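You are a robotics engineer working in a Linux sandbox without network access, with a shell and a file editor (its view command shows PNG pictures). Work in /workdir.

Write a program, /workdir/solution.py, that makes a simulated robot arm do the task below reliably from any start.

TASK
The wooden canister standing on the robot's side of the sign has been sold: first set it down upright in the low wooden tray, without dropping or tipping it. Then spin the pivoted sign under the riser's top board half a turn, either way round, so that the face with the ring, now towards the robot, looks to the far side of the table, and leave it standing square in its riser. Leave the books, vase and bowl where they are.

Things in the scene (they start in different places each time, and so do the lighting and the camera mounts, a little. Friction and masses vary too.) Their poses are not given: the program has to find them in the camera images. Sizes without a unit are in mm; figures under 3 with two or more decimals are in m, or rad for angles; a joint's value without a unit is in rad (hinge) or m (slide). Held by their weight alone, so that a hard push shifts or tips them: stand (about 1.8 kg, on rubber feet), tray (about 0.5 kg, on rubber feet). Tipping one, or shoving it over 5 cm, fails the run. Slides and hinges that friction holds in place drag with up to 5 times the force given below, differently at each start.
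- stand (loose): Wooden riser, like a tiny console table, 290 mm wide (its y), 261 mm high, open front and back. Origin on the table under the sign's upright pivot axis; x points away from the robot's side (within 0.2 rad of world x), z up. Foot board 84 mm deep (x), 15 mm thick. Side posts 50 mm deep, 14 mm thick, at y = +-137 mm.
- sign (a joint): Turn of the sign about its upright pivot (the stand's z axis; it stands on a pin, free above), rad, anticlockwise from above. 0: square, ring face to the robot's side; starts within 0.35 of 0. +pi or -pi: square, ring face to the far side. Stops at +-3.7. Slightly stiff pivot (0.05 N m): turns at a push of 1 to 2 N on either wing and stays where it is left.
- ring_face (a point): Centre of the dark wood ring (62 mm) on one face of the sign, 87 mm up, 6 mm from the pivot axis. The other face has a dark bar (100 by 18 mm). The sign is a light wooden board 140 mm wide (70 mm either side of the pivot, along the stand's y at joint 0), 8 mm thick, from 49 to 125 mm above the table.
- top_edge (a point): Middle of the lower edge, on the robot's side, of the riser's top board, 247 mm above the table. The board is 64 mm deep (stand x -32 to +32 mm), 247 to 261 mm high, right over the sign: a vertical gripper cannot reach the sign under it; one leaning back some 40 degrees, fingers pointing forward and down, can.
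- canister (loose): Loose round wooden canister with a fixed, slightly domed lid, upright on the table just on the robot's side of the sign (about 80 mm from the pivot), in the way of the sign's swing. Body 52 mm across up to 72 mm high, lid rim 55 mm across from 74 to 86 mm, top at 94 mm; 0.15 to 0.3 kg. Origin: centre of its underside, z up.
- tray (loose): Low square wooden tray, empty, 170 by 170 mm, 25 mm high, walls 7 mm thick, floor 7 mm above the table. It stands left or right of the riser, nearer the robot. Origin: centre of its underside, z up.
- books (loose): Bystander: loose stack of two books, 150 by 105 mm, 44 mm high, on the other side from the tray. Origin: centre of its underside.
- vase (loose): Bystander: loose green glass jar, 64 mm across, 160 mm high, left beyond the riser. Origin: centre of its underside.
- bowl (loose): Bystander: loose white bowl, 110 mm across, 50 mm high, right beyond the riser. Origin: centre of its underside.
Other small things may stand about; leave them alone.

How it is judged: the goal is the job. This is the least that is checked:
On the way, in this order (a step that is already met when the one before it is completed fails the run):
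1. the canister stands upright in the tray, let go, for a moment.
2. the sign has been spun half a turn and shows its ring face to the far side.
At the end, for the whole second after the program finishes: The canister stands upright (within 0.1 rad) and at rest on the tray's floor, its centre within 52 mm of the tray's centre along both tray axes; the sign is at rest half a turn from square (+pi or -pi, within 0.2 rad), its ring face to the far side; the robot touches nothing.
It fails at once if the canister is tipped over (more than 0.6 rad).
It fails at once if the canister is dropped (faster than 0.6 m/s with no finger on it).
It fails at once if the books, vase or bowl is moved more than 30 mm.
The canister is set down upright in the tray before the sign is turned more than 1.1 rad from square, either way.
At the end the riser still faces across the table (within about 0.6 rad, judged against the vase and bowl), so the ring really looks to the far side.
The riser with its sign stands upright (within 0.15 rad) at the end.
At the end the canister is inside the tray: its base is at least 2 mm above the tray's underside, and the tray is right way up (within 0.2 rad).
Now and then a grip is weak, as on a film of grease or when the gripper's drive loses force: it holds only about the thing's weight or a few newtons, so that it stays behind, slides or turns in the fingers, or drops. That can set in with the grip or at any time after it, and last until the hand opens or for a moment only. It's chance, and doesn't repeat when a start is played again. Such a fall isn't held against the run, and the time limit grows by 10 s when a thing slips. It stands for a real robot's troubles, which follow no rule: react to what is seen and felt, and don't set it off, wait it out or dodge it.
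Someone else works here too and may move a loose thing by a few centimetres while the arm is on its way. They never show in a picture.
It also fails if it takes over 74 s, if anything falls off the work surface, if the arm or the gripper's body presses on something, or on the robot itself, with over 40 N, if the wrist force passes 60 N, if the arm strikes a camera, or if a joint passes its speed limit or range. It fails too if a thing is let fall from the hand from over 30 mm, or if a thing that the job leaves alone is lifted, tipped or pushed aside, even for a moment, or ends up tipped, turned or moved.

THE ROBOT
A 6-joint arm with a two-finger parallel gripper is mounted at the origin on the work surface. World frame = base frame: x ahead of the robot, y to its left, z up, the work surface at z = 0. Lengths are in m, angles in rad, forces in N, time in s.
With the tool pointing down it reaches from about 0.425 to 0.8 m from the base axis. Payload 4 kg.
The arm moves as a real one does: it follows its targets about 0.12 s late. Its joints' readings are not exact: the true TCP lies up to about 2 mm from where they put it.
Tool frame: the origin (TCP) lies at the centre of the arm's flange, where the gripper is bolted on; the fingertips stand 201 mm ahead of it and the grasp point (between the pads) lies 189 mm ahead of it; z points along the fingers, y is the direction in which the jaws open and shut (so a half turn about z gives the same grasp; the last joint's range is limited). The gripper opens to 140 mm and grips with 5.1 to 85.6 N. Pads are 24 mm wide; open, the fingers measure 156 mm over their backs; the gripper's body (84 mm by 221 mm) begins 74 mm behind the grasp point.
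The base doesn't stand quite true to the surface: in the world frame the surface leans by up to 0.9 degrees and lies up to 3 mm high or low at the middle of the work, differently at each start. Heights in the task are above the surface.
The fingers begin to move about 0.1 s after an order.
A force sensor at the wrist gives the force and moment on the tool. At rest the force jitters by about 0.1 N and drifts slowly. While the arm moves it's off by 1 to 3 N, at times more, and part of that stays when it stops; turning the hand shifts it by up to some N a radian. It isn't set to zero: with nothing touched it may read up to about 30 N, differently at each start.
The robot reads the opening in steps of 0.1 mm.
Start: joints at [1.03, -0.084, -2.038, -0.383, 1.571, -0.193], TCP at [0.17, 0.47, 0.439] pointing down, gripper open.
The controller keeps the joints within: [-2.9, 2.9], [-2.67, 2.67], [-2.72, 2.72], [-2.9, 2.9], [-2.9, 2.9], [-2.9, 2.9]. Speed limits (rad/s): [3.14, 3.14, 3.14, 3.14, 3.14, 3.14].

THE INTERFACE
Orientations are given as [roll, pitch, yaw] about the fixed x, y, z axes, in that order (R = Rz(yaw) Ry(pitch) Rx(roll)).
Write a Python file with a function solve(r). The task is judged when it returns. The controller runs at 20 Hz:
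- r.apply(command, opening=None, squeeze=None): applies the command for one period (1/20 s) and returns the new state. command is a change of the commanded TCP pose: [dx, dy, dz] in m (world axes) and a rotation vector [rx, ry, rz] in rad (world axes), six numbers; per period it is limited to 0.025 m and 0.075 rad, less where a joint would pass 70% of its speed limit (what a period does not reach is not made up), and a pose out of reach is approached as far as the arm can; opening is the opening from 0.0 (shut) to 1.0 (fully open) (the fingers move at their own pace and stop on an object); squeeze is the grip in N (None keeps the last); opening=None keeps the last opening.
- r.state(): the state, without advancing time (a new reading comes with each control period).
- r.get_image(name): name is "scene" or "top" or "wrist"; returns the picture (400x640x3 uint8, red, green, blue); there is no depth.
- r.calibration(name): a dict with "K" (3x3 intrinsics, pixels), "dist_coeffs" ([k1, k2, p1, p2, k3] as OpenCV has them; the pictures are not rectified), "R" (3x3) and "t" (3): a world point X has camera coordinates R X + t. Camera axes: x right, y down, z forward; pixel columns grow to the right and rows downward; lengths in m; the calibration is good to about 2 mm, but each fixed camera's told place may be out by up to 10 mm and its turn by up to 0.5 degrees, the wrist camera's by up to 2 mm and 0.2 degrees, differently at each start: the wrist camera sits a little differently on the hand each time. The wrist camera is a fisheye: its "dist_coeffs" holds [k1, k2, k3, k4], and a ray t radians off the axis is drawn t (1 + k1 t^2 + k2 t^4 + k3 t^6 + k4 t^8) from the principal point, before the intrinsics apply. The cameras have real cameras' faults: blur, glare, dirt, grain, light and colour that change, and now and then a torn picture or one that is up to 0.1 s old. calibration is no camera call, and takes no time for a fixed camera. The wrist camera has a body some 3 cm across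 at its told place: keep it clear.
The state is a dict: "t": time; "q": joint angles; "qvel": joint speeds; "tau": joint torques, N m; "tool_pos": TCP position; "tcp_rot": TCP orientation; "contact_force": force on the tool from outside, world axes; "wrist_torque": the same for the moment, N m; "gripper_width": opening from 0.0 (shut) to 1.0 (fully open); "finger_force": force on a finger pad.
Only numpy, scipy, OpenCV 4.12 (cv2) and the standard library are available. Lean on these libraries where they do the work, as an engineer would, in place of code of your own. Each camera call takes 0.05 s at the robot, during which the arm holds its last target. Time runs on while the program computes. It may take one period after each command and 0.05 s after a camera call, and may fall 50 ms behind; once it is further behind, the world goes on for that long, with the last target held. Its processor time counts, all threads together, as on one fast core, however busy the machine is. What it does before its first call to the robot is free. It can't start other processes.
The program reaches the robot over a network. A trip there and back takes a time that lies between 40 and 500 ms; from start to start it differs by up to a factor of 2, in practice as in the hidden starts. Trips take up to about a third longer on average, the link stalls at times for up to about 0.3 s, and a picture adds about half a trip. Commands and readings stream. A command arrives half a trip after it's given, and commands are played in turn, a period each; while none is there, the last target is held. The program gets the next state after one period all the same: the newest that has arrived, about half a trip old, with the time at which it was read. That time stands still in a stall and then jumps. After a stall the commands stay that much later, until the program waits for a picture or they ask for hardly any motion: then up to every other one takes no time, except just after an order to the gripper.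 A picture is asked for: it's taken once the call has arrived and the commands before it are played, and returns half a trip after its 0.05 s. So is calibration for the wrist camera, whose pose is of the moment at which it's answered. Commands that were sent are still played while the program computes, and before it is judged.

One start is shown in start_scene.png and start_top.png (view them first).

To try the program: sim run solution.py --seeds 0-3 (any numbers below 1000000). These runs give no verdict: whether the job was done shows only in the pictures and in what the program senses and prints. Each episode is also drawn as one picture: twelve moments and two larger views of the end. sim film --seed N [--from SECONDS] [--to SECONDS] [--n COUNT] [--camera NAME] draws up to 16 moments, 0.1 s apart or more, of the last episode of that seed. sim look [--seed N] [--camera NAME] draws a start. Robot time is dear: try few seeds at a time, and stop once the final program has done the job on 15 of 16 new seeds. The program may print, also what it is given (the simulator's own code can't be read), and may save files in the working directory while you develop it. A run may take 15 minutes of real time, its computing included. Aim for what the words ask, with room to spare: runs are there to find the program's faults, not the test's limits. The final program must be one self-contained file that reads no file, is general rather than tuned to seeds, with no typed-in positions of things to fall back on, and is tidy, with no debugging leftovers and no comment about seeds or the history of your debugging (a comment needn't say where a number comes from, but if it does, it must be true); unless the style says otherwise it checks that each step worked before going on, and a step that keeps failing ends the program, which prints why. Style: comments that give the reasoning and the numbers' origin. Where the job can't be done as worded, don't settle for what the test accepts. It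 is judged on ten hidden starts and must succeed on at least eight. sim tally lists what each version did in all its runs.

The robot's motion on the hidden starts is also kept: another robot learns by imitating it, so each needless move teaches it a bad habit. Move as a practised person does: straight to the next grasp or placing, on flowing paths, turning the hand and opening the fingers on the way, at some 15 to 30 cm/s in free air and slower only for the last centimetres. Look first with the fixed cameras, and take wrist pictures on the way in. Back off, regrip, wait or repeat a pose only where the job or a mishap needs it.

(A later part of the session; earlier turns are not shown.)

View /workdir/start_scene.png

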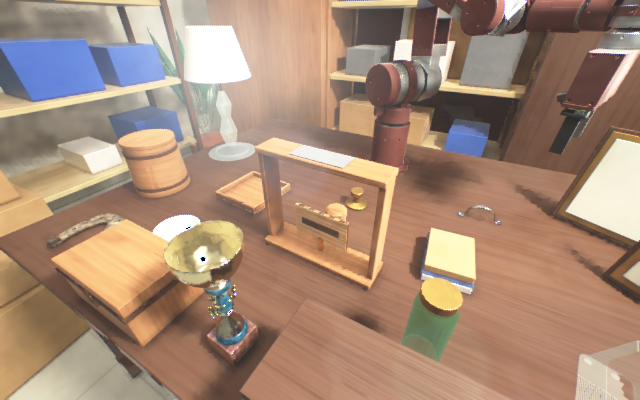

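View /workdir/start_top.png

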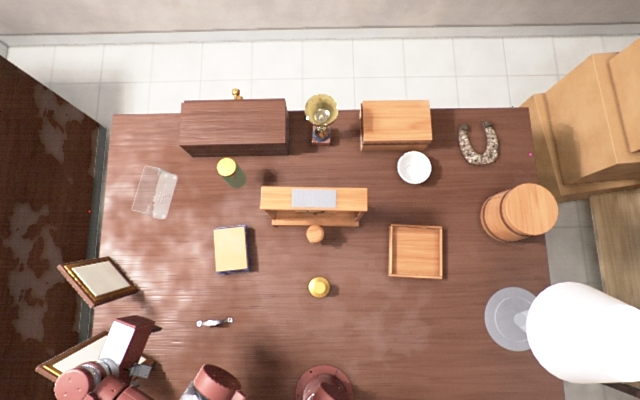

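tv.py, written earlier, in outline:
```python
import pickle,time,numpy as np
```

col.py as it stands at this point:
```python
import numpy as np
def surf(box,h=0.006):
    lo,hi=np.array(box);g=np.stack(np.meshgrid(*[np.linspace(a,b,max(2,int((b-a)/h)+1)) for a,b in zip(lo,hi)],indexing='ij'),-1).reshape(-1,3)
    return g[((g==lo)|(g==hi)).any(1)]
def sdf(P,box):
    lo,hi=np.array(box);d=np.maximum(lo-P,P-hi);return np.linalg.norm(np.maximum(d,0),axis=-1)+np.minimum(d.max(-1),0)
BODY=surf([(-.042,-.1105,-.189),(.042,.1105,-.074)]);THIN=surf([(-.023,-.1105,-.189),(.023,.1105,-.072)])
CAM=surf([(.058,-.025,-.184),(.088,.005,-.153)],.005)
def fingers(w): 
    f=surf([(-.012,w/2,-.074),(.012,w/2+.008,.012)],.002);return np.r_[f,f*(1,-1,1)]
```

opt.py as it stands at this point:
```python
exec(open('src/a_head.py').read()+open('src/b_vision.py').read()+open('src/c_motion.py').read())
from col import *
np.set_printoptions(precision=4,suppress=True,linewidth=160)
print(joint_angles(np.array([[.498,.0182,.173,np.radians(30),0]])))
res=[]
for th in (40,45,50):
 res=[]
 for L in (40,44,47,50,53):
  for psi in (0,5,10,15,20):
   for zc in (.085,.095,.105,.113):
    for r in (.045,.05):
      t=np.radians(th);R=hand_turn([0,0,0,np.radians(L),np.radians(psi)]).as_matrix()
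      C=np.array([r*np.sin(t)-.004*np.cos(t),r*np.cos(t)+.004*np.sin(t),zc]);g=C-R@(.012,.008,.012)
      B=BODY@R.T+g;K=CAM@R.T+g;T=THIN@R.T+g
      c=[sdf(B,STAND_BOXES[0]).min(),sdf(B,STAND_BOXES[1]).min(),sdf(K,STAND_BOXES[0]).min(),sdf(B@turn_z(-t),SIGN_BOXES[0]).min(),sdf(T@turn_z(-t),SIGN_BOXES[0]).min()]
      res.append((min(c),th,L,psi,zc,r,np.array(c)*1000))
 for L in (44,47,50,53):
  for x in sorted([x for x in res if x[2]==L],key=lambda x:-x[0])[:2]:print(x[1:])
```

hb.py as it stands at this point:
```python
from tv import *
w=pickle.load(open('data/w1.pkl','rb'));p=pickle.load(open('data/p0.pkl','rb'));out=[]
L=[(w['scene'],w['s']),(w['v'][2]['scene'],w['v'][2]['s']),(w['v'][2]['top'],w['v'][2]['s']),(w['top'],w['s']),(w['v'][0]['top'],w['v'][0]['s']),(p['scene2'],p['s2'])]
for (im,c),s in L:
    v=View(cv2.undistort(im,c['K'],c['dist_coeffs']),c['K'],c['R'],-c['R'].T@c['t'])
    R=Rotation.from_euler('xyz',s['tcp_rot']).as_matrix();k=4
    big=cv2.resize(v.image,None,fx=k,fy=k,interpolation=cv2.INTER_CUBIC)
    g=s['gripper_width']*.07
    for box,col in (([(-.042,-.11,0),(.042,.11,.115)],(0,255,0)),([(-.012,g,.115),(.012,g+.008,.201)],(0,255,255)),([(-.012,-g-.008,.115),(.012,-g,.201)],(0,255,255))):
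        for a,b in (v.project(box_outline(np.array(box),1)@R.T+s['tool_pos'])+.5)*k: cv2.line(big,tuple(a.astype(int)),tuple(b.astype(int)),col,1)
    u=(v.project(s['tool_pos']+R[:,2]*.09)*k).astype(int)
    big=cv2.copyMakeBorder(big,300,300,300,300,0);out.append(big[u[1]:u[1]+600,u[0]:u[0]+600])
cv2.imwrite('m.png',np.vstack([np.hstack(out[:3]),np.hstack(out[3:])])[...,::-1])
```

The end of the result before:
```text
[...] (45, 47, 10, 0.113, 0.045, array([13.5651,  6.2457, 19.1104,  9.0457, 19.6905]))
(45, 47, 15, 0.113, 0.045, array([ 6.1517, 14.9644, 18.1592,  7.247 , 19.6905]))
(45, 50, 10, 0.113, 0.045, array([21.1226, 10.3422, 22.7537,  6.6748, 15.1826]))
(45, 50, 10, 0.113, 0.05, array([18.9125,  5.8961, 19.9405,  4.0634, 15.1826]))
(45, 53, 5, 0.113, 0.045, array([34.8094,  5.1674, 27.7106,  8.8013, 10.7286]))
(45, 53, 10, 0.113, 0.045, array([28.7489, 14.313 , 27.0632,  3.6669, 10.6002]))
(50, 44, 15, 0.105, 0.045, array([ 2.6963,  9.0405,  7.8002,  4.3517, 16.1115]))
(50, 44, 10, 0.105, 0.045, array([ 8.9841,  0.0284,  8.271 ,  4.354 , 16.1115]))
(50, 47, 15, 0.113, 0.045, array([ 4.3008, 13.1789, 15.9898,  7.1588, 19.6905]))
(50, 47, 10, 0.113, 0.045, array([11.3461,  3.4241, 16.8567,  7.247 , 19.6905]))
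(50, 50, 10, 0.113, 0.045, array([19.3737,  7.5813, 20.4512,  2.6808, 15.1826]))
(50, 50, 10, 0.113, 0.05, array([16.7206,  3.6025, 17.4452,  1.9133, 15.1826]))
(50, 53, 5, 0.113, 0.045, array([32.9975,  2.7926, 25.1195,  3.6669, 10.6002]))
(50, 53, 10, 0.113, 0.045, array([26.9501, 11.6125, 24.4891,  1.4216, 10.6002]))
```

```bash
cd /workdir; cat > hb.py <<'E'
from tv import *
exec(open('src/c_motion.py').read())
w=pickle.load(open('data/w1.pkl','rb'));p=pickle.load(open('data/p0.pkl','rb'));out=[]
def mk(im,c): return View(cv2.undistort(im,c['K'],c['dist_coeffs']),c['K'],c['R'],-c['R'].T@c['t'])
L=[(p['top2'],p['s2']),(w['v'][2]['top'],w['v'][2]['s']),(w['v'][2]['scene'],w['v'][2]['s']),(w['v'][0]['scene'],w['v'][0]['s']),(w['v'][0]['top'],w['v'][0]['s'])]
for (im,c),s in L:
    v=mk(im,c);q=s['q'];k=4
    big=cv2.resize(v.image,None,fx=k,fy=k,interpolation=cv2.INTER_CUBIC)
    j=np.array([UPPER_ARM*np.sin(q[1])+FOREARM*np.sin(q[1]-q[2]),SIDE_OFFSET,SHOULDER_Z+UPPER_ARM*np.cos(q[1])+FOREARM*np.cos(q[1]-q[2])])
    for dy in (-.05,0,.05):
      for a,b in (v.project((circle(.04,dy)[...,[0,2,1]]+j)@turn_z(q[0]).T)+.5)*k: cv2.line(big,tuple(a.astype(int)),tuple(b.astype(int)),(0,255,0),1)
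    u=(v.project(turn_z(q[0])@j)*k).astype(int)
    big=cv2.copyMakeBorder(big,300,300,300,300,0);out.append(big[u[1]:u[1]+600,u[0]:u[0]+600])
v=mk(*w['scene']);k=8;big=cv2.resize(v.image,None,fx=k,fy=k,interpolation=cv2.INTER_CUBIC)
j=np.array([.356,.006,0])
for r,z in ((.032,0),(.016,.05)):
  for a,b in (v.project(circle(r,z)+j)+.5)*k: cv2.line(big,tuple(a.astype(int)),tuple(b.astype(int)),(0,255,0),1)
u=(v.project(j)*k).astype(int);out.append(big[u[1]-300:u[1]+300,u[0]-300:u[0]+300])
cv2.imwrite('m.png',np.vstack([np.hstack(out[:3]),np.hstack(out[3:])])[...,::-1])
E
python3 hb.py
```

View /workdir/m.png

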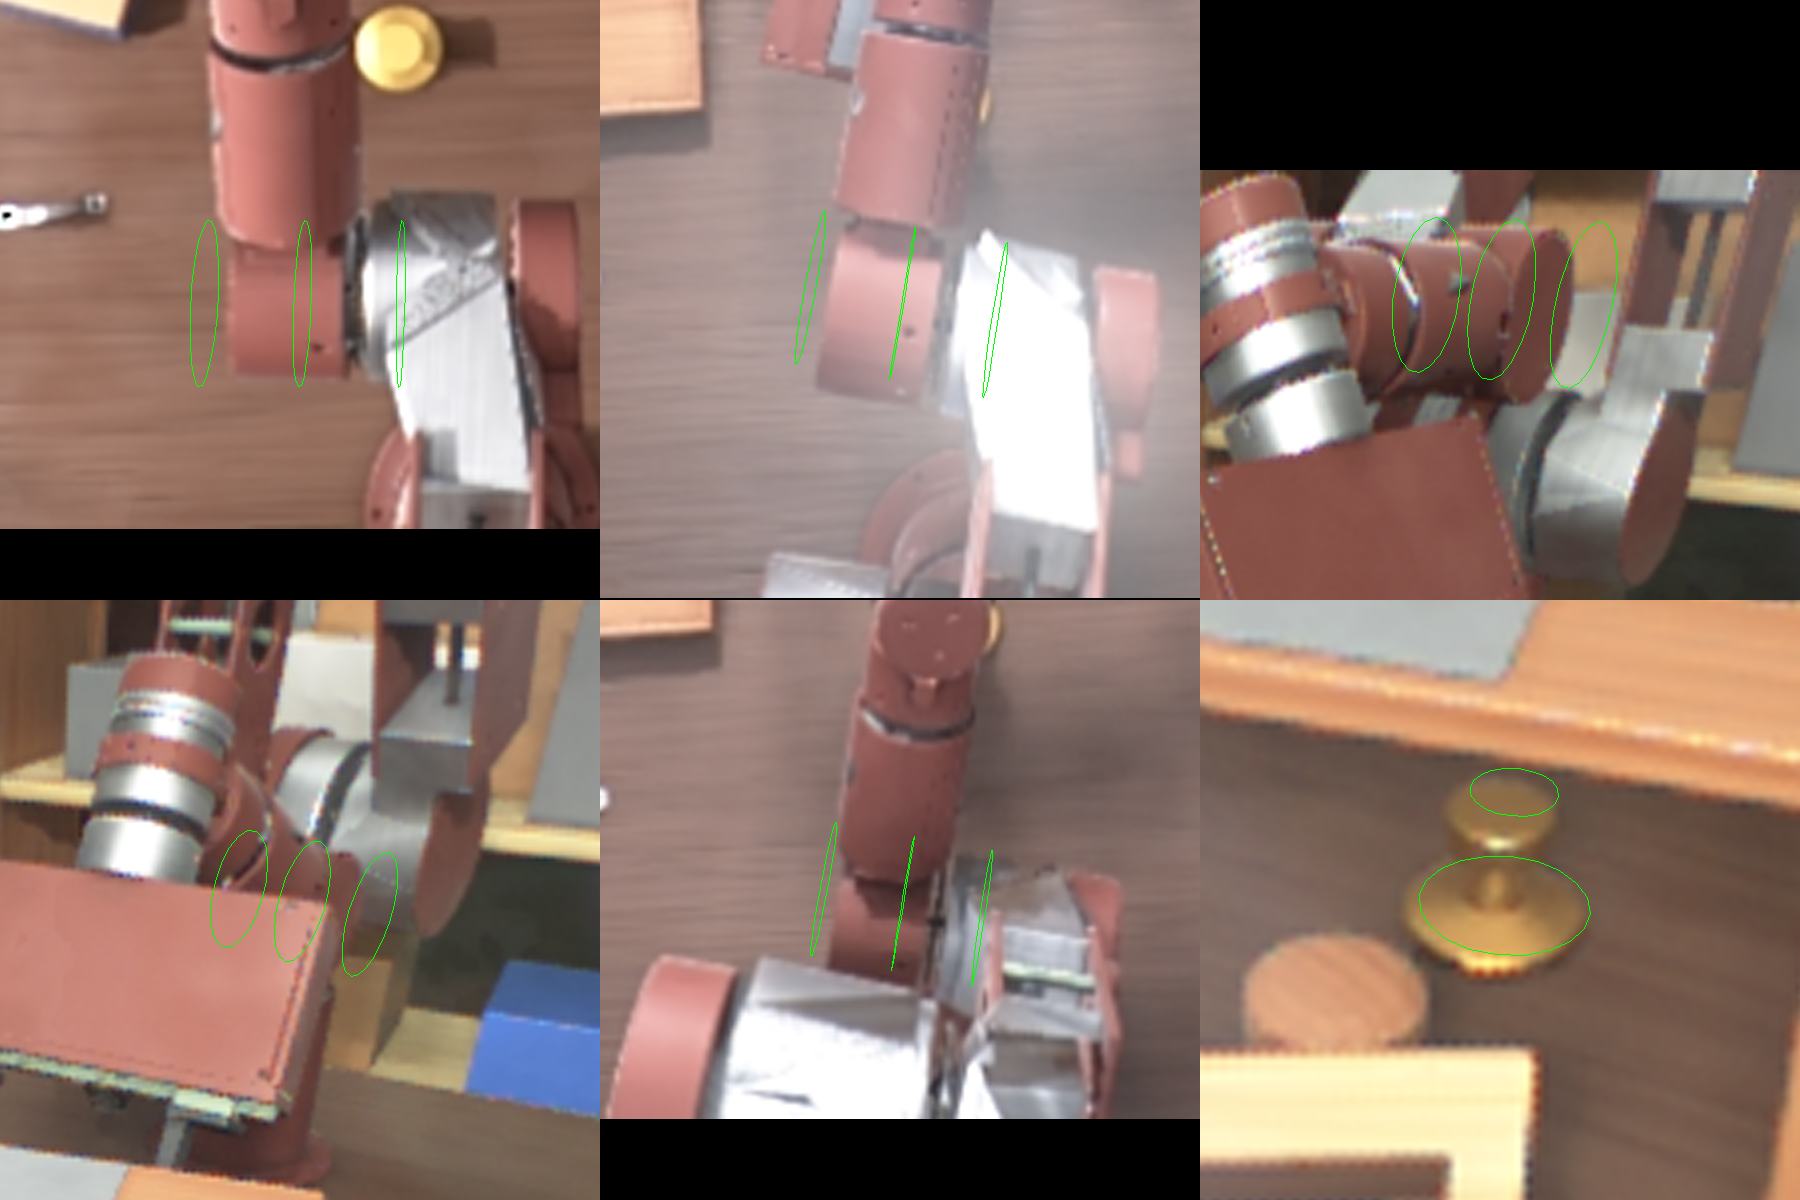

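```bash
cd /workdir; cat src/a_head.py src/b_vision.py src/c_motion.py > probe4.py; cat >> probe4.py <<'E'
import pickle
def solve(r):
    s=r.state();R=Rotation.from_euler('xyz',s['tcp_rot'])
    cur=np.r_[s['tool_pos']+R.apply([0,0,.189]),0,s['tcp_rot'][2]];V=[]
    for W in ([((.5,.1,.25,.2,.2),.3),((.43,-.33,.16,.6,-.8),.3)],[((.41,-.34,.10,.66,-.85),.1)]):
        P,_=trajectory(cur,[(np.array(a),b) for a,b in W])
        for h in P:
            a,b=hand_turn(cur),hand_turn(h)
            r.apply(np.r_[h[:3]-b.apply([0,0,.189])-cur[:3]+a.apply([0,0,.189]),(b*a.inv()).as_rotvec()]);cur=h
        for i in range(6): r.apply(np.zeros(6))
        V.append({n:(r.get_image(n),r.calibration(n)) for n in ('top','scene')});s=V[-1]['s']=r.state()
        print(len(P),s['q'],joint_angles(cur[None]),s['tool_pos']+Rotation.from_euler('xyz',s['tcp_rot']).apply([0,0,.189])-cur[:3],s['tau'])
    pickle.dump(V,open('/workdir/data/side.pkl','wb'))
E
sim run probe4.py --seeds 1; cat > hb.py <<'E'
from tv import *
exec(open('src/c_motion.py').read())
V=pickle.load(open('data/side.pkl','rb'));out=[]
def mk(im,c): return View(cv2.undistort(im,c['K'],c['dist_coeffs']),c['K'],c['R'],-c['R'].T@c['t'])
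for (im,c),s in [(v[n],v['s']) for v in V for n in ('scene','top')]:
    v=mk(im,c);q=s['q'];k=5
    big=cv2.resize(v.image,None,fx=k,fy=k,interpolation=cv2.INTER_CUBIC)
    e=np.array([UPPER_ARM*np.sin(q[1]),SIDE_OFFSET,SHOULDER_Z+UPPER_ARM*np.cos(q[1])])
    R=Rotation.from_euler('xyz',s['tcp_rot']).as_matrix()
    O=[(circle(.05,dy)[...,[0,2,1]]+e)@turn_z(q[0]).T for dy in (0,.08)]+[circle(.033,z)@R.T+s['tool_pos'] for z in (-.06,-.12)]
    for a,b in (v.project(np.concatenate(O))+.5)*k: cv2.line(big,tuple(a.astype(int)),tuple(b.astype(int)),(0,255,0),1)
    u=(v.project(s['tool_pos']-R[:,2]*.1)*k).astype(int)
    big=cv2.copyMakeBorder(big,400,400,400,400,0);out.append(big[u[1]:u[1]+800,u[0]:u[0]+800])
cv2.imwrite('m.png',np.vstack([np.hstack(out[:2]),np.hstack(out[2:])])[...,::-1])
E
python3 hb.py
```

View /workdir/m.png

```text
seed 1: ran (7.13 s)
  peaks (forces smoothed over 0.04 s; joint_speed as a share of its limit): {'wrist_N': 1.64, 'joint_speed': 0.37}
  printed:
    72 [-0.83208275  0.63632871 -2.45013028 -2.11612854  1.58891932 -0.02630571] [[-0.84351629  0.6654962  -2.44458961 -2.13884818  1.59536219 -0.03592277]] [0.0026044  0.00375174 0.00620503] [ 1.64276802e+00 -2.88379348e+01  6.19441746e+00 -6.93451505e+00
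     -2.22919059e-02  1.70891492e-01]
    16 [-0.87027669  1.02287584 -2.37133136 -2.48356513  1.58332141 -0.01597686] [[-0.88242813  1.04799336 -2.35917671 -2.49611905  1.59067639 -0.02562135]] [0.00258998 0.00390052 0.00592407] [ -1.09649194 -40.45184846   0.9740736   -6.90702718  -0.2267334
       0.17398785]
seed 1 drawn, picture: /workdir/pics/film_17_1.png
1 run
```

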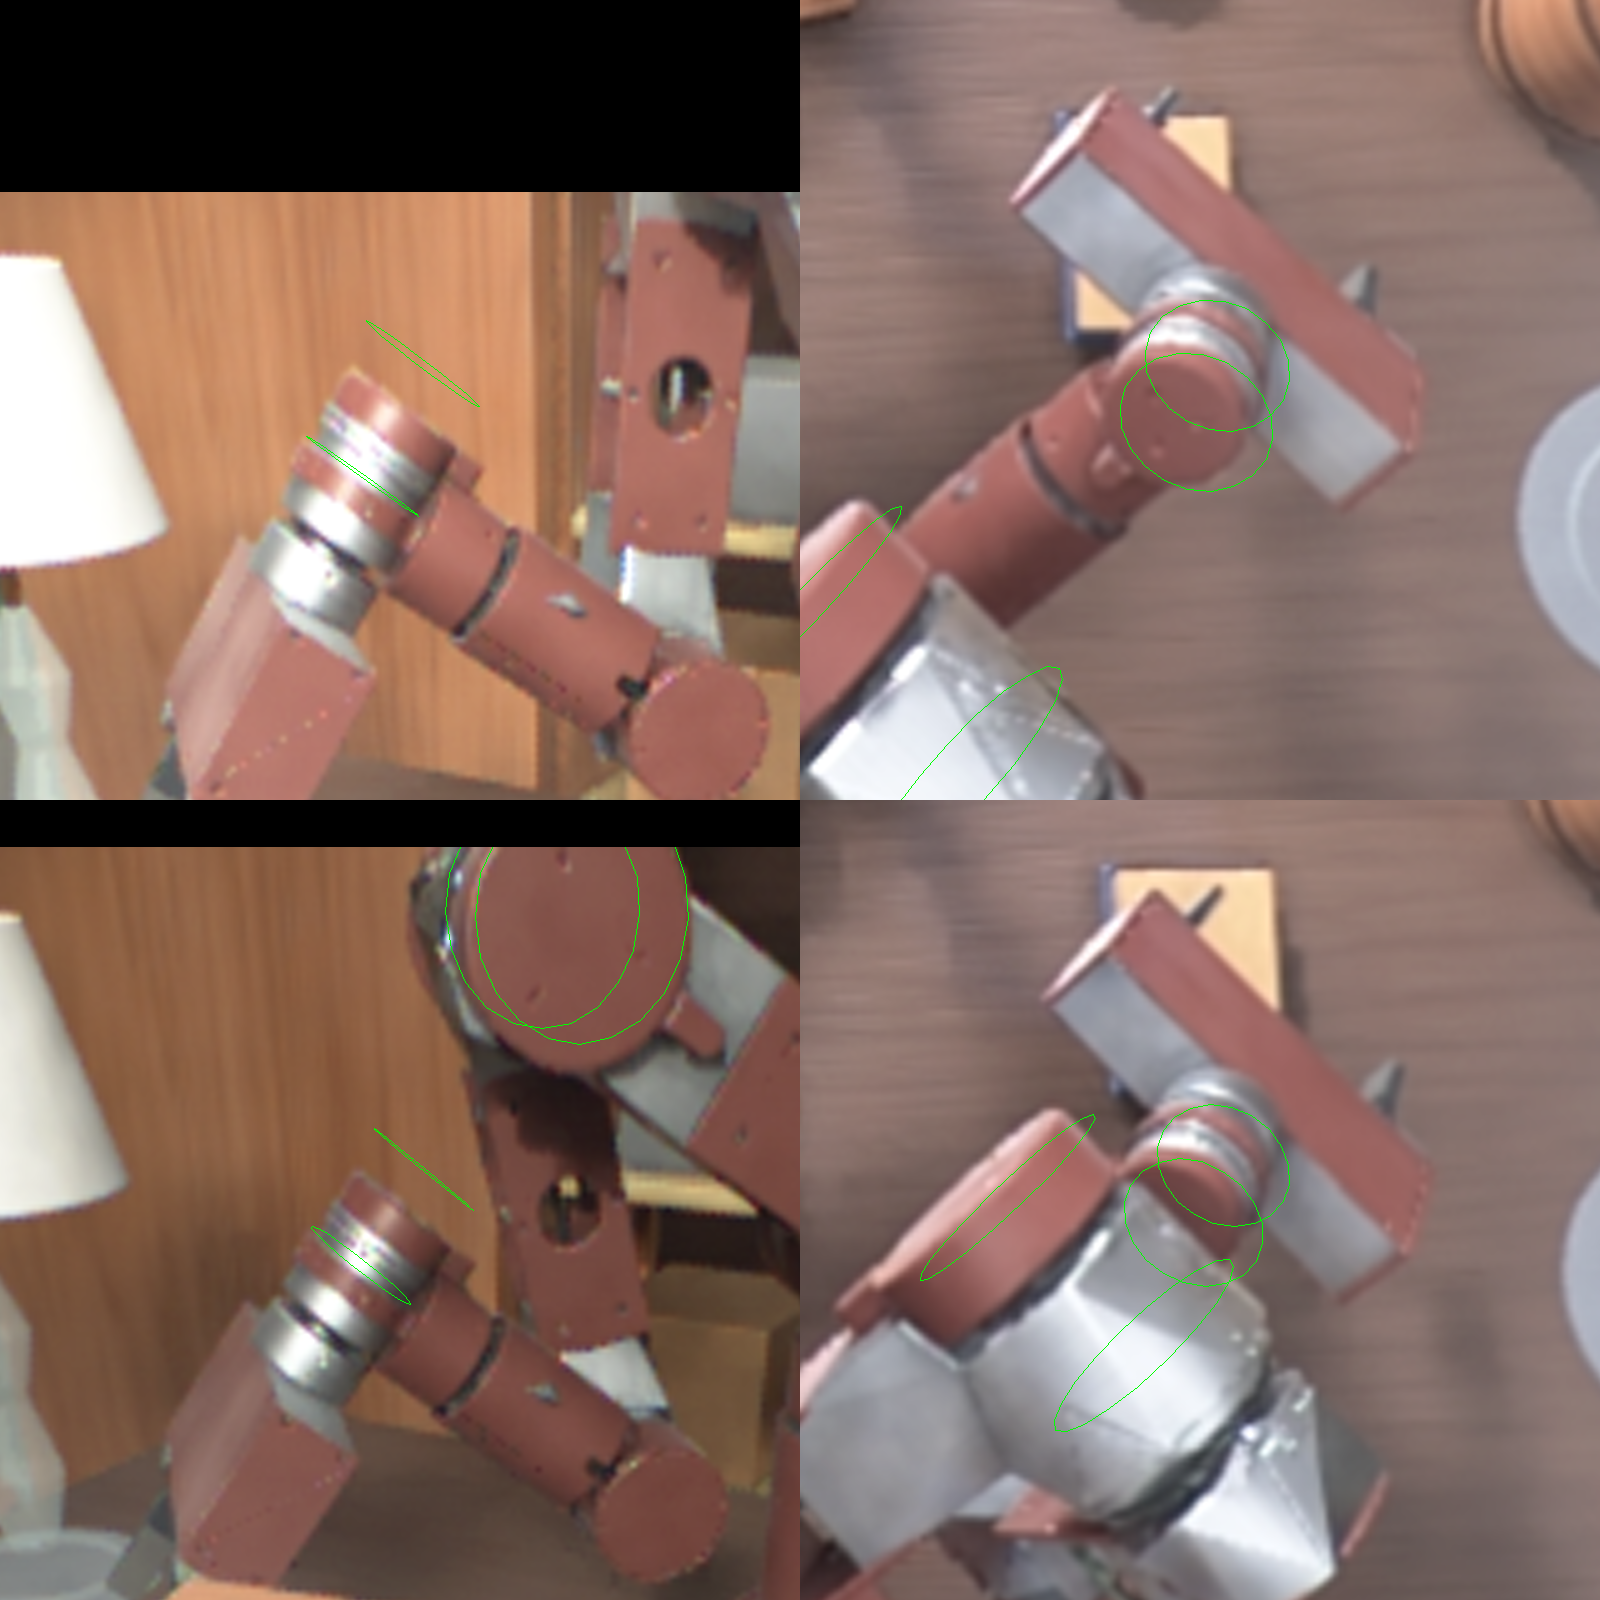

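```bash
cd /workdir; cat > src/d_task.py <<'E'

class Arm:
    """Streams trajectories. Commands are increments, so it keeps the commanded pose itself."""

    def __init__(self, robot):
        self.robot = robot
        self.state = robot.state()
        self.anchor()

    def anchor(self):
        """At rest in free air the arm is where it was told to be: take that as the commanded pose."""
        self.flange = np.array(self.state["tool_pos"])
        self.turn = Rotation.from_euler("xyz", self.state["tcp_rot"])
        self.hand = self.measured()

    def measured(self):
        tool = Rotation.from_euler("xyz", self.state["tcp_rot"]).as_matrix()
        return hand_pose(self.state["tool_pos"] + GRASP_DEPTH * tool[:, 2],
                         np.arctan2(tool[2, 0], -tool[2, 2]), np.arctan2(tool[0, 1], -tool[1, 1]))

    @property
    def force(self):
        return np.array(self.state["contact_force"])

    @property
    def gap(self):
        return self.state["gripper_width"] * FULL_OPENING

    def pressed(self, limit):
        """A test for `move`: has the force changed by over `limit` from what it is now?"""
        zero = self.force
        return lambda: np.linalg.norm(self.force - zero) > limit

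    def move(self, waypoints, until=lambda: False, opening=None, after=0):
        """Follow the waypoints, ordering the opening once `after` of them are passed. Returns
        False if the test `until` cut the move short."""
        for hand, passed in zip(*trajectory(self.hand, waypoints)):
            turn = hand_turn(hand)
            flange = hand[:3] - turn.apply([0, 0, GRASP_DEPTH])
            step = np.r_[flange - self.flange, (turn * self.turn.inv()).as_rotvec()]
            self.state = self.robot.apply(step, opening=opening if passed >= after else None)
            if passed >= after:
                opening = None
            self.hand, self.flange, self.turn = hand, flange, turn
            if until():
                return False
        return True

    def hold(self, periods=1, **grip):
        for _ in range(periods):
            self.state = self.robot.apply(np.zeros(6), **grip)
            grip = {}

    def set_fingers(self, gap, squeeze=None):
        """Order a gap; wait until it is reached or the fingers have stopped on something."""
        self.hold(opening=gap / FULL_OPENING, squeeze=squeeze)
        gaps = [self.gap]
        for _ in range(50):
            before = self.state["t"]
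            self.hold()
            if self.state["t"] > before:        # a stalled link repeats its last reading
                gaps.append(self.gap)
            stopped = len(gaps) > 6 and np.ptp(gaps[-3:]) < 0.0003 and abs(gaps[-1] - gaps[0]) > 0.003
            if stopped or abs(self.gap - gap) < 0.012:
                return

    def picture(self, name):
        self.state, image = None, self.robot.get_image(name)
        self.state = self.robot.state()
        return image

    def still_picture(self):
        """A wrist picture whose pose is known. The arm lags 0.12 s and a picture may be 0.1 s
        old, hence the four periods' rest."""
        self.hold(4)
        for _ in range(3):
            image = self.picture("wrist")
            if np.abs(self.state["qvel"]).max() < 0.03:
                self.anchor()
                break
        return image


# ---------------------------------------------------------------- the job

GOOD_FIT = 0.27         # in trials true fits scored 0.3 to 0.7, and clutter about 0.2 at most
TRIES = 4
BUMP = 18.0             # N; the stiffest pivot takes 0.25 N m / 0.047 m = 5 N, sensor error 3 N

# Leaning 33 degrees keeps the wrist camera 5 cm short of the top board. With the grasp point
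# 35 mm up, the slanted pads lie on the body alone, below the lid's wider rim, and their lowest
# corner is 18 mm above the base.
GRIP_LEAN, GRIP_POINT = np.radians(33), np.array([-0.002, 0, 0.035])
SQUEEZE = 18.0          # six times the greatest weight, yet it slides before the wrist is overloaded
CLEAR_OF_LID = 0.095    # rise from the grip at which the fingertips pass 19 mm over the lid
# The base is carried over the tray's 25 mm wall with room for the table's lean (5 mm) and for
# sliding down until the rim meets the pads (20 mm).
CARRY = 0.058

# The sign's strokes are laid out in the riser's frame for a clockwise turn, and mirrored
# (side = -1) for an anticlockwise one. `progress` is the angle turned from square.
FIRST_STROKE = 0.75     # as far as a wing can be pushed before the hand's body nears the riser
PUSH_RADIUS, PUSH_HEIGHT, PUSH_HEADING = 0.047, 0.108, 0.21
SWEEP_RADIUS, SWEEP_HEIGHT, SWEEP_HEADING = 0.052, 0.102, 0.09
HOP_HEIGHT = 0.156      # sign's top 125 mm + the fingertip's lower corner 16 mm + 15 mm clear
SQUARE_ENOUGH = 0.1     # half the task's tolerance


def fingertip_pose(stand, side, x, y, z, heading):
    """The hand pose that puts the middle of the shut fingers' leading edge at (x, y, z). The
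    deeper they reach, the more the hand leans, to stay off the top board; further out it is
    steeper, or the wrist would fold into its limit."""
    lean = np.radians(np.interp(x, (-0.05, 0.03), (36, 48)))
    hand = hand_pose(to_world(stand, (x, side * y, z)), lean, stand[3] + side * heading)
    hand[:3] -= hand_turn(hand).apply([PAD_HALF, 0, PAD_HALF])
    return hand


def on_wing(wing, push, radius, heading):
    """Where the fingers' leading edge is when a corner of it touches a wing at `radius`;
    `wing` points along the wing and `push` the way it is to go."""
    lead = FINGER_THICK * abs(push @ (-np.sin(heading), np.cos(heading)))
    return radius * wing - (SIGN_HALF_THICK + lead) * push


def push_point(progress):
    """First stroke: the left wing is pushed away from the robot."""
    s, c = np.sin(progress), np.cos(progress)
    return on_wing(np.array([s, c]), np.array([c, -s]), PUSH_RADIUS, PUSH_HEADING)


def sweep_point(progress):
    """Second stroke: the right wing is swept round the robot's side. Until it points at the
    hand, the finger's flank bears on the wing's end. The finger follows that end's arc, since
    friction could jam a straight sideways push."""
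    s, c = np.sin(progress), np.cos(progress)
    wing, push = np.array([-s, -c]), np.array([-c, s])
    if progress > np.pi / 2 - SWEEP_HEADING:
        return on_wing(wing, push, SWEEP_RADIUS, SWEEP_HEADING)
    overlap = turn_z(SWEEP_HEADING)[:2, :2] @ (SIGN_HALF_WIDTH - SWEEP_RADIUS, -FINGER_THICK)
    return SIGN_HALF_WIDTH * wing - SIGN_HALF_THICK * push + overlap


def sign_lookout(stand, side):
    """Before the wing that is pushed, with the whole riser in the wrist camera's view."""
    return fingertip_pose(stand, side, -0.065, 0.045, 0.135, PUSH_HEADING)


def sign_strokes(stand, side, progress):
    """The strokes, each a list of waypoints, that take the sign from `progress` to half a turn."""
    def at(point, z, heading, speed):
        return fingertip_pose(stand, side, *point, z, heading), speed

    strokes, sweep = [], []
    if progress < FIRST_STROKE - 0.1:
        push = [at(push_point(progress) - (0.012, 0), PUSH_HEIGHT + 0.002, PUSH_HEADING, FAST)]
        push += [at(push_point(p), PUSH_HEIGHT, PUSH_HEADING, SLOW)
                 for p in np.linspace(progress, FIRST_STROKE, 4)]
        strokes.append(push)
        sweep.append(at((-0.008, 0.030), HOP_HEIGHT - 0.012, PUSH_HEADING - 0.03, FAST))
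        progress = FIRST_STROKE
    touch = sweep_point(progress)
    if progress < 2.2:
        # Over the wing and down behind it, 2 cm off, to meet it moving along its arc.
        entry = touch + 0.02 * np.array([0.7 * np.cos(progress), -1.0])
        sweep += [at((min(touch[0], -0.024), touch[1] + 0.025), HOP_HEIGHT, SWEEP_HEADING, FAST),
                  at(entry - (0.008, -0.004), HOP_HEIGHT - 0.015, SWEEP_HEADING, FAST),
                  at(entry, SWEEP_HEIGHT + 0.008, SWEEP_HEADING, FAST)]
    else:
        sweep.append(at(touch - (0.02, 0), SWEEP_HEIGHT + 0.005, SWEEP_HEADING, FAST))
    for p in np.linspace(progress, np.pi, int((np.pi - progress) / 0.25) + 2):
        steady = progress + 0.1 < p < np.pi - 0.1
        sweep.append(at(sweep_point(p), SWEEP_HEIGHT, SWEEP_HEADING, 2 * SLOW if steady else SLOW))
    return strokes + [sweep]


def grip_pose(base, heading, rise=0.0, back=0.0):
    """The hand's pose on a canister whose base is at `base`, or risen and drawn back from it."""
    return hand_pose(base[:3] + turn_z(heading) @ (GRIP_POINT + (-back, 0, rise)), GRIP_LEAN, heading)


def swing_in(start, goal):
    """From beside the base to in front of the riser, on an arc that stays short of it."""
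    bearing = (np.arctan2(start[1], start[0]) + np.arctan2(goal[1], goal[0])) / 2
    radius = min(np.hypot(*start[:2]), np.hypot(*goal[:2]))
    middle = hand_pose((radius * np.cos(bearing), radius * np.sin(bearing), 0.3 * start[2] + 0.7 * goal[2]),
                       *(0.4 * start[3:] + 0.6 * goal[3:]))
    return [(middle, FAST), (goal, FAST)]


def carry_path(can, tray, stand):
    """Straight up, then across to the tray, passing the riser's post 9 cm off."""
    heading = stand[3]
    path = [(grip_pose(can, heading, 0.6 * CARRY, 0.001), 1.5 * SLOW)]
    start, end = to_local(stand, can[:3]), to_local(stand, tray[:3])
    if abs(end[1] - start[1]) > 0.12:
        first = start + 0.12 * (end - start)
        middle = (start + end) / 2
        middle[0] = min(middle[0], -0.115)
        path += [(grip_pose(to_world(stand, p), heading, CARRY), FAST) for p in (first, middle)]
    return path + [(grip_pose(tray, heading, CARRY), FAST)]


def return_path(hand, stand, side):
    """Up off the canister, then across to the sign."""
    clear = hand + hand_pose(turn_z(hand[4]) @ (-0.015, 0, CLEAR_OF_LID - 0.015), 0, 0)
    goal = sign_lookout(stand, side)
    middle = (clear + goal) / 2
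    point = to_local(stand, middle[:3])
    middle[:3] = to_world(stand, (min(point[0], -0.11), point[1], 0.145))
    return [(clear, FAST), (middle, FAST), (goal, FAST)]


class Job:
    def __init__(self, robot):
        self.arm = Arm(robot)
        wrist = robot.calibration("wrist")
        self.cameras = Cameras(robot.calibration("top"), wrist, robot.state())
        self.stand = self.tray = self.can = self.sign = None    # sign: its angle in the riser

    # ------------------------------------------------------------ looking

    def look(self, camera, what, *finders):
        """Run the finders on one picture, and those that fail on further ones: glare and tears
        come and go. Returns the poses found."""
        poses = [None] * len(finders)
        for _ in range(3):
            if camera == "top":
                view = self.cameras.top_view(self.arm.picture("top"))
            else:
                view = self.cameras.wrist_view(self.arm.still_picture(), self.arm.state)
            for i, find in enumerate(finders):
                if poses[i] is None:
                    fit = find(view)
                    poses[i] = fit.pose if fit.score > GOOD_FIT else None
            if all(pose is not None for pose in poses):
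                return poses
        raise Failure(f"cannot make out {what} with the {camera} camera")

    def survey(self):
        def best(view, shape, size, height, yaws):
            return max((view.polish(shape, pose, (.003, .003, 0, .02))
                        for pose in view.rectangles(size, height, yaws)), key=lambda fit: fit.score)

        def stand(view):
            fit = best(view, stand_shape, (.064, .290), .261, np.arange(-.25, .26, .05))
            # Only a first aim, so a faint canister need not hold up the start.
            told = np.r_[to_world(fit.pose, (-.08, 0, 0)), 0]
            can = view.search(can_shape, told, (.02, .04, 0, 0), (.004, .004, 0, 0), blur=1.0)
            self.can = can.pose if can.score > GOOD_FIT else told
            return fit

        self.stand, self.tray = self.look(
            "top", "the riser and the tray", stand,
            lambda view: best(view, tray_shape, (.168, .168), TRAY_WALL, np.arange(-.75, .8, .075)))

    def find_stand(self, view):
        fit = view.search(stand_shape, self.stand, (.018, .018, 0, .03), (.003, .003, .004, .03))
        if fit.score < 0.35:    # perhaps it has been moved
            fit = max(fit, view.search(stand_shape, self.stand, (.05, .05, 0, .18), (.004, .005, .004, .03)),
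                      key=lambda f: f.score)
        if fit.score > GOOD_FIT:
            self.stand = fit.pose
        return fit

    def find_sign(self, view):
        """Tries a whole turn; the ring and the bar tell the two faces apart."""
        fits = [view.search(sign_shape, self.stand + (0, 0, 0, angle), (0, 0, 0, .21), (0, 0, 0, .03),
                            [(self.stand, STAND_BOXES)], tries=1)
                for angle in np.arange(16) * np.pi / 8]
        fit = max(fits, key=lambda f: f.score)
        self.sign = (fit.pose[3] - self.stand[3] + np.pi) % (2 * np.pi) - np.pi
        return fit

    def find_can(self, view, span=0.06):
        guess = np.r_[self.can[:2], self.floor_under(self.can), 0]
        return view.search(can_shape, guess, (span, span, 0, 0), (.003, .003, .002, 0),
                           [(self.stand, STAND_BOXES)])

    def floor_under(self, can):
        return self.tray[2] + TRAY_FLOOR if self.tray_offset(can) < 0.07 else self.stand[2]

    def tray_offset(self, point):
        return np.abs(to_local(self.tray, point[:3])[:2]).max()

    # ------------------------------------------------------------ the canister

    def pick(self):
        """Measure from the lookout over the canister and grip it. False if that missed."""
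        arm = self.arm
        _, _, self.can = self.look("wrist", "the canister and the riser",
                                   self.find_stand, self.find_sign, self.find_can)
        self.can[2] = self.floor_under(self.can)    # the large riser gives the better height
        heading = self.stand[3]
        reached = arm.move([(grip_pose(self.can, heading, 0.02, 0.006), FAST),
                            (grip_pose(self.can, heading), 2 * SLOW)], arm.pressed(10))
        if reached:
            arm.set_fingers(0, SQUEEZE)
        return reached and abs(arm.gap - 2 * CAN_RADIUS) < 0.005

    def carry(self):
        arm = self.arm
        gripped = arm.gap
        arm.move(carry_path(self.can, self.tray, self.stand), lambda: abs(arm.gap - gripped) > 0.02)
        return arm.gap > 0.04

    def place(self):
        arm = self.arm
        heading = arm.hand[4]

        def tray(view):
            held = np.r_[arm.hand[:3] - turn_z(heading) @ GRIP_POINT, 0]
            self.held = view.search(can_shape, held - (0, 0, .008, 0), (.015, .004, .016, 0), (.002, .002, .004, 0))
            body = np.array([[(-.026, -.026, 0), (.026, .026, .09)]])
            guess = np.r_[self.tray[:2], self.stand[2], self.tray[3]]
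            return view.search(tray_shape, guess, (.06, .06, 0, .15), (.005, .005, .004, .05), [(held, body)])

        self.tray, = self.look("wrist", "the tray", tray)
        floor = self.tray[:3] + (0, 0, TRAY_FLOOR)
        arm.move([(grip_pose(floor, heading, 0.03), FAST), (grip_pose(floor, heading, 0.008), 1.5 * SLOW),
                  (grip_pose(floor, heading, -0.008), 0.02)], arm.pressed(5))
        arm.set_fingers(0.095)
        self.can = np.r_[floor, 0]

    # ------------------------------------------------------------ the sign

    def spin_sign(self):
        arm = self.arm
        for _ in range(TRIES):
            self.look("wrist", "the sign", self.find_stand, self.find_sign)
            if abs(self.sign) > np.pi - SQUARE_ENOUGH:
                return
            side = -1 if self.sign > 0 else 1
            bumped = arm.pressed(BUMP)
            for stroke in sign_strokes(self.stand, side, abs(self.sign)):
                if not arm.move(stroke, bumped):
                    break
                arm.hold(2)
            arm.move([(sign_lookout(self.stand, side), FAST)])
        raise Failure("the sign will not stand square")

    def run(self):
        arm = self.arm
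        self.survey()
        arm.move(swing_in(arm.hand, grip_pose(self.can, self.stand[3], CLEAR_OF_LID, 0.035)))
        if not self.pick():
            raise Failure("pick")
        if not self.carry():
            raise Failure("carry")
        self.place()
        arm.move(return_path(arm.hand, self.stand, -1 if self.sign > 0 else 1), opening=0, after=2)
        self.look("top", "x", lambda v: v.polish(tray_shape, self.tray, (.006, .006, 0, .02)))
        self.spin_sign()


def solve(r):
    try:
        Job(r).run()
        print("Done: the canister is in the tray and the ring faces the far side.")
    except Failure as reason:
        print(f"Stopped: {reason}.")
E
cat > build.sh <<'E'
cat src/a_head.py src/b_vision.py src/c_motion.py src/d_task.py > solution.py
cat solution.py src/z_dev.py > dev.py
E
cat > src/z_dev.py <<'E'

# ---- development recorder
import pickle as _p, os as _o, time as _t
_solve = solve
class _Rec:
    def __init__(s, r): s.r=r; s.log=[]; s.pics=[]; s.cal={}; s.fits=[]
    def state(s): return s.r.state()
    def apply(s, c, opening=None, squeeze=None):
        st=s.r.apply(c, opening=opening, squeeze=squeeze); s.log.append((np.array(c),opening,st)); return st
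    def calibration(s, n): s.cal[n]=(s.r.calibration(n), s.r.state()); return s.cal[n][0]
    def get_image(s, n):
        im=s.r.get_image(n); s.pics.append((n,im,s.r.state())); return im
def solve(r):
    R=_Rec(r); look=Job.look
    def spy(self, camera, what, *finders, **kw):
        def wrap(f):
            def g(v):
                t=_t.process_time(); fit=f(v); R.fits.append((len(R.pics)-1,f.__name__,fit.pose.copy(),float(fit.score)))
                print('%5.2f %-5s %-10s'%(r.state()['t'],camera,f.__name__), np.round(fit.pose,4), '%.2f'%fit.score, '%dms'%(1e3*(_t.process_time()-t)))
                return fit
            return g
        return look(self, camera, what, *[wrap(f) for f in finders], **kw)
    Job.look=spy
    try: _solve(R)
    finally:
        Job.look=look
        _o.makedirs('/workdir/logs',exist_ok=True)
        name='/workdir/logs/%05d_%d.pkl'%(int(abs(R.cal['top'][0]['t'][0])*1e6%1e5),_t.time()%1e5); print(name)
        _p.dump(dict(log=R.log,pics=R.pics,cal=R.cal,fits=R.fits),open(name,'wb'))
E
sh build.sh
cat > plan.py <<'E'
from solution import *
from col import *
import time
np.set_printoptions(precision=3,suppress=True,linewidth=170)
rng=np.random.default_rng(0);F0=fingers(0)
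def check(P,stand,w,sign=None,side=1):
    q=joint_angles(P);R=hand_turn(P).as_matrix();c=np.full(6,9.)
    f=fingers(w)[::3]
    for h,r in zip(P,R):
        B,K,T,F=(to_local(stand,X@r.T+h[:3]) for X in (BODY,CAM,THIN,f))
        m=lambda X:min(sdf(X,b).min() for b in STAND_BOXES)
        c[:4]=np.minimum(c[:4],[m(B),m(T),m(K),m(F)])
    j4z=SHOULDER_Z+UPPER_ARM*np.cos(q[:,1])+FOREARM*np.cos(q[:,1]-q[:,2])
    return np.r_[c[:4]*1000,q[:,2].min(),q[:,3].min(),j4z.min(),-np.abs(np.diff(q,axis=0)).max()*20,-len(P)/20]
res={}
for sx,sy,yaw,ty in itertools.product((.56,.64),(-.04,.04),(-.2,.2),(-1,1)):
    stand=np.array([sx,sy,0,yaw]);can=np.r_[to_world(stand,(-.08,rng.choice([-.02,.02]),0)),0];tray=np.array([rng.choice([.41,.48]),.3*ty,0,0]);side=rng.choice([-1,1])
    h=np.array([.17,.47,.25,0,1.223])
    def go(n,W,w):
        global h
        P,_=trajectory(h,W);res.setdefault(n,[]).append(check(P,stand,w));h=P[-1]
        res[n][-1]=np.r_[res[n][-1],-1e3*np.linalg.norm(P[-1]-W[-1][0])]
    go('in',swing_in(h,grip_pose(can,yaw,CLEAR_OF_LID,.035)),.14)
    go('pick',[(grip_pose(can,yaw,.02,.006),FAST),(grip_pose(can,yaw),.12)],.14)
    go('carry',carry_path(can,tray,stand),.052)
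    go('down',[(grip_pose(tray,yaw,.007),.1)],.052)
    go('back',return_path(h,stand,side),.09)
    for i,s in enumerate(sign_strokes(stand,side,0.)): go('s%d'%i,s,0)
    go('out',[(sign_lookout(stand,side),FAST)],0)
print('body thin cam finger q3 q4 j4z qv T shift')
for k,v in res.items(): print(k,np.min(v,0))
# quasi-static sign
stand=np.array([.6,0,0,0])
for p0 in (0,.35,.7,1.2,1.7,2.1,2.3,2.9):
  for err in ((0,0,0),(.004,.004,0),(-.004,.004,0),(-.004,-.004,0),(.004,-.004,0))[:5 if p0==0 else 1]:
    h=sign_lookout(stand,1);p=p0;ends=[];cb=9;jump=0;top=0
    for s in sign_strokes(stand,1,p0):
        P,_=trajectory(h,s);h=P[-1]
        for x in P:
            r=hand_turn(x).as_matrix();F=F0@r.T+x[:3]-stand[:3]+err;pp=p
            while sdf(F@turn_z(-p),SIGN_BOXES[0]).min()<0 and p<pp+1: p+=.004
            jump=max(jump,p-pp);cb=min(cb,sdf((BODY@r.T+x[:3]-stand[:3])@turn_z(-p),SIGN_BOXES[0]).min())
        ends.append(p)
    print(p0,err,np.array(ends),round(jump,3),round(cb*1e3,1))
t=time.process_time();trajectory(np.array([.17,.47,.25,0,1.223]),swing_in(np.array([.17,.47,.25,0,1.223]),grip_pose(can,yaw,CLEAR_OF_LID,.035)));print(time.process_time()-t)
E
OMP_NUM_THREADS=1 python3 plan.py
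```

```text
body thin cam finger q3 q4 j4z qv T shift
in [ -6.286   7.638  51.632  -4.804  -2.6    -2.426   0.215  -1.26   -3.    -54.435]
pick [47.925 62.177 57.238 28.616 -2.598 -2.702  0.12  -1.318 -0.85  -0.   ]
carry [18.162 28.694 51.513 29.289 -2.599 -2.712  0.121 -1.141 -2.55  -0.   ]
down [ 18.46   28.694 100.906  92.299  -2.523  -2.475   0.13   -0.489  -0.7    -0.   ]
back [ 11.227  28.856  61.985  -1.649  -2.599  -2.538   0.131  -1.432  -2.6   -31.147]
s0 [12.927 24.343 14.676 66.886 -2.594 -2.609  0.11  -1.253 -1.25  -0.   ]
s1 [ 6.347 24.751 15.726 41.207 -2.573 -2.675  0.112 -1.063 -3.05  -0.   ]
out [ 18.752  36.56   30.509  66.248  -2.597  -2.641   0.132  -1.367  -0.75  -31.147]
0 (0, 0, 0) [0.752 3.144] 0.112 7.3
0 (0.004, 0.004, 0) [0.756 3.228] 0.124 7.3
0 (-0.004, 0.004, 0) [0.62 3.06] 0.104 10.9
0 (-0.004, -0.004, 0) [0.748 3.048] 0.104 7.4
0 (0.004, -0.004, 0) [0.884 3.244] 0.12 4.7
0.35 (0, 0, 0) [0.75  3.142] 0.112 7.4
0.7 (0, 0, 0) [3.144] 0.112 51.9
1.2 (0, 0, 0) [3.144] 0.112 55.8
1.7 (0, 0, 0) [3.144] 0.108 58.4
2.1 (0, 0, 0) [3.144] 0.1 61.4
2.3 (0, 0, 0) [3.144] 0.1 62.7
2.9 (0, 0, 0) [3.144] 0.052 62.7
0.002407761000000619
```

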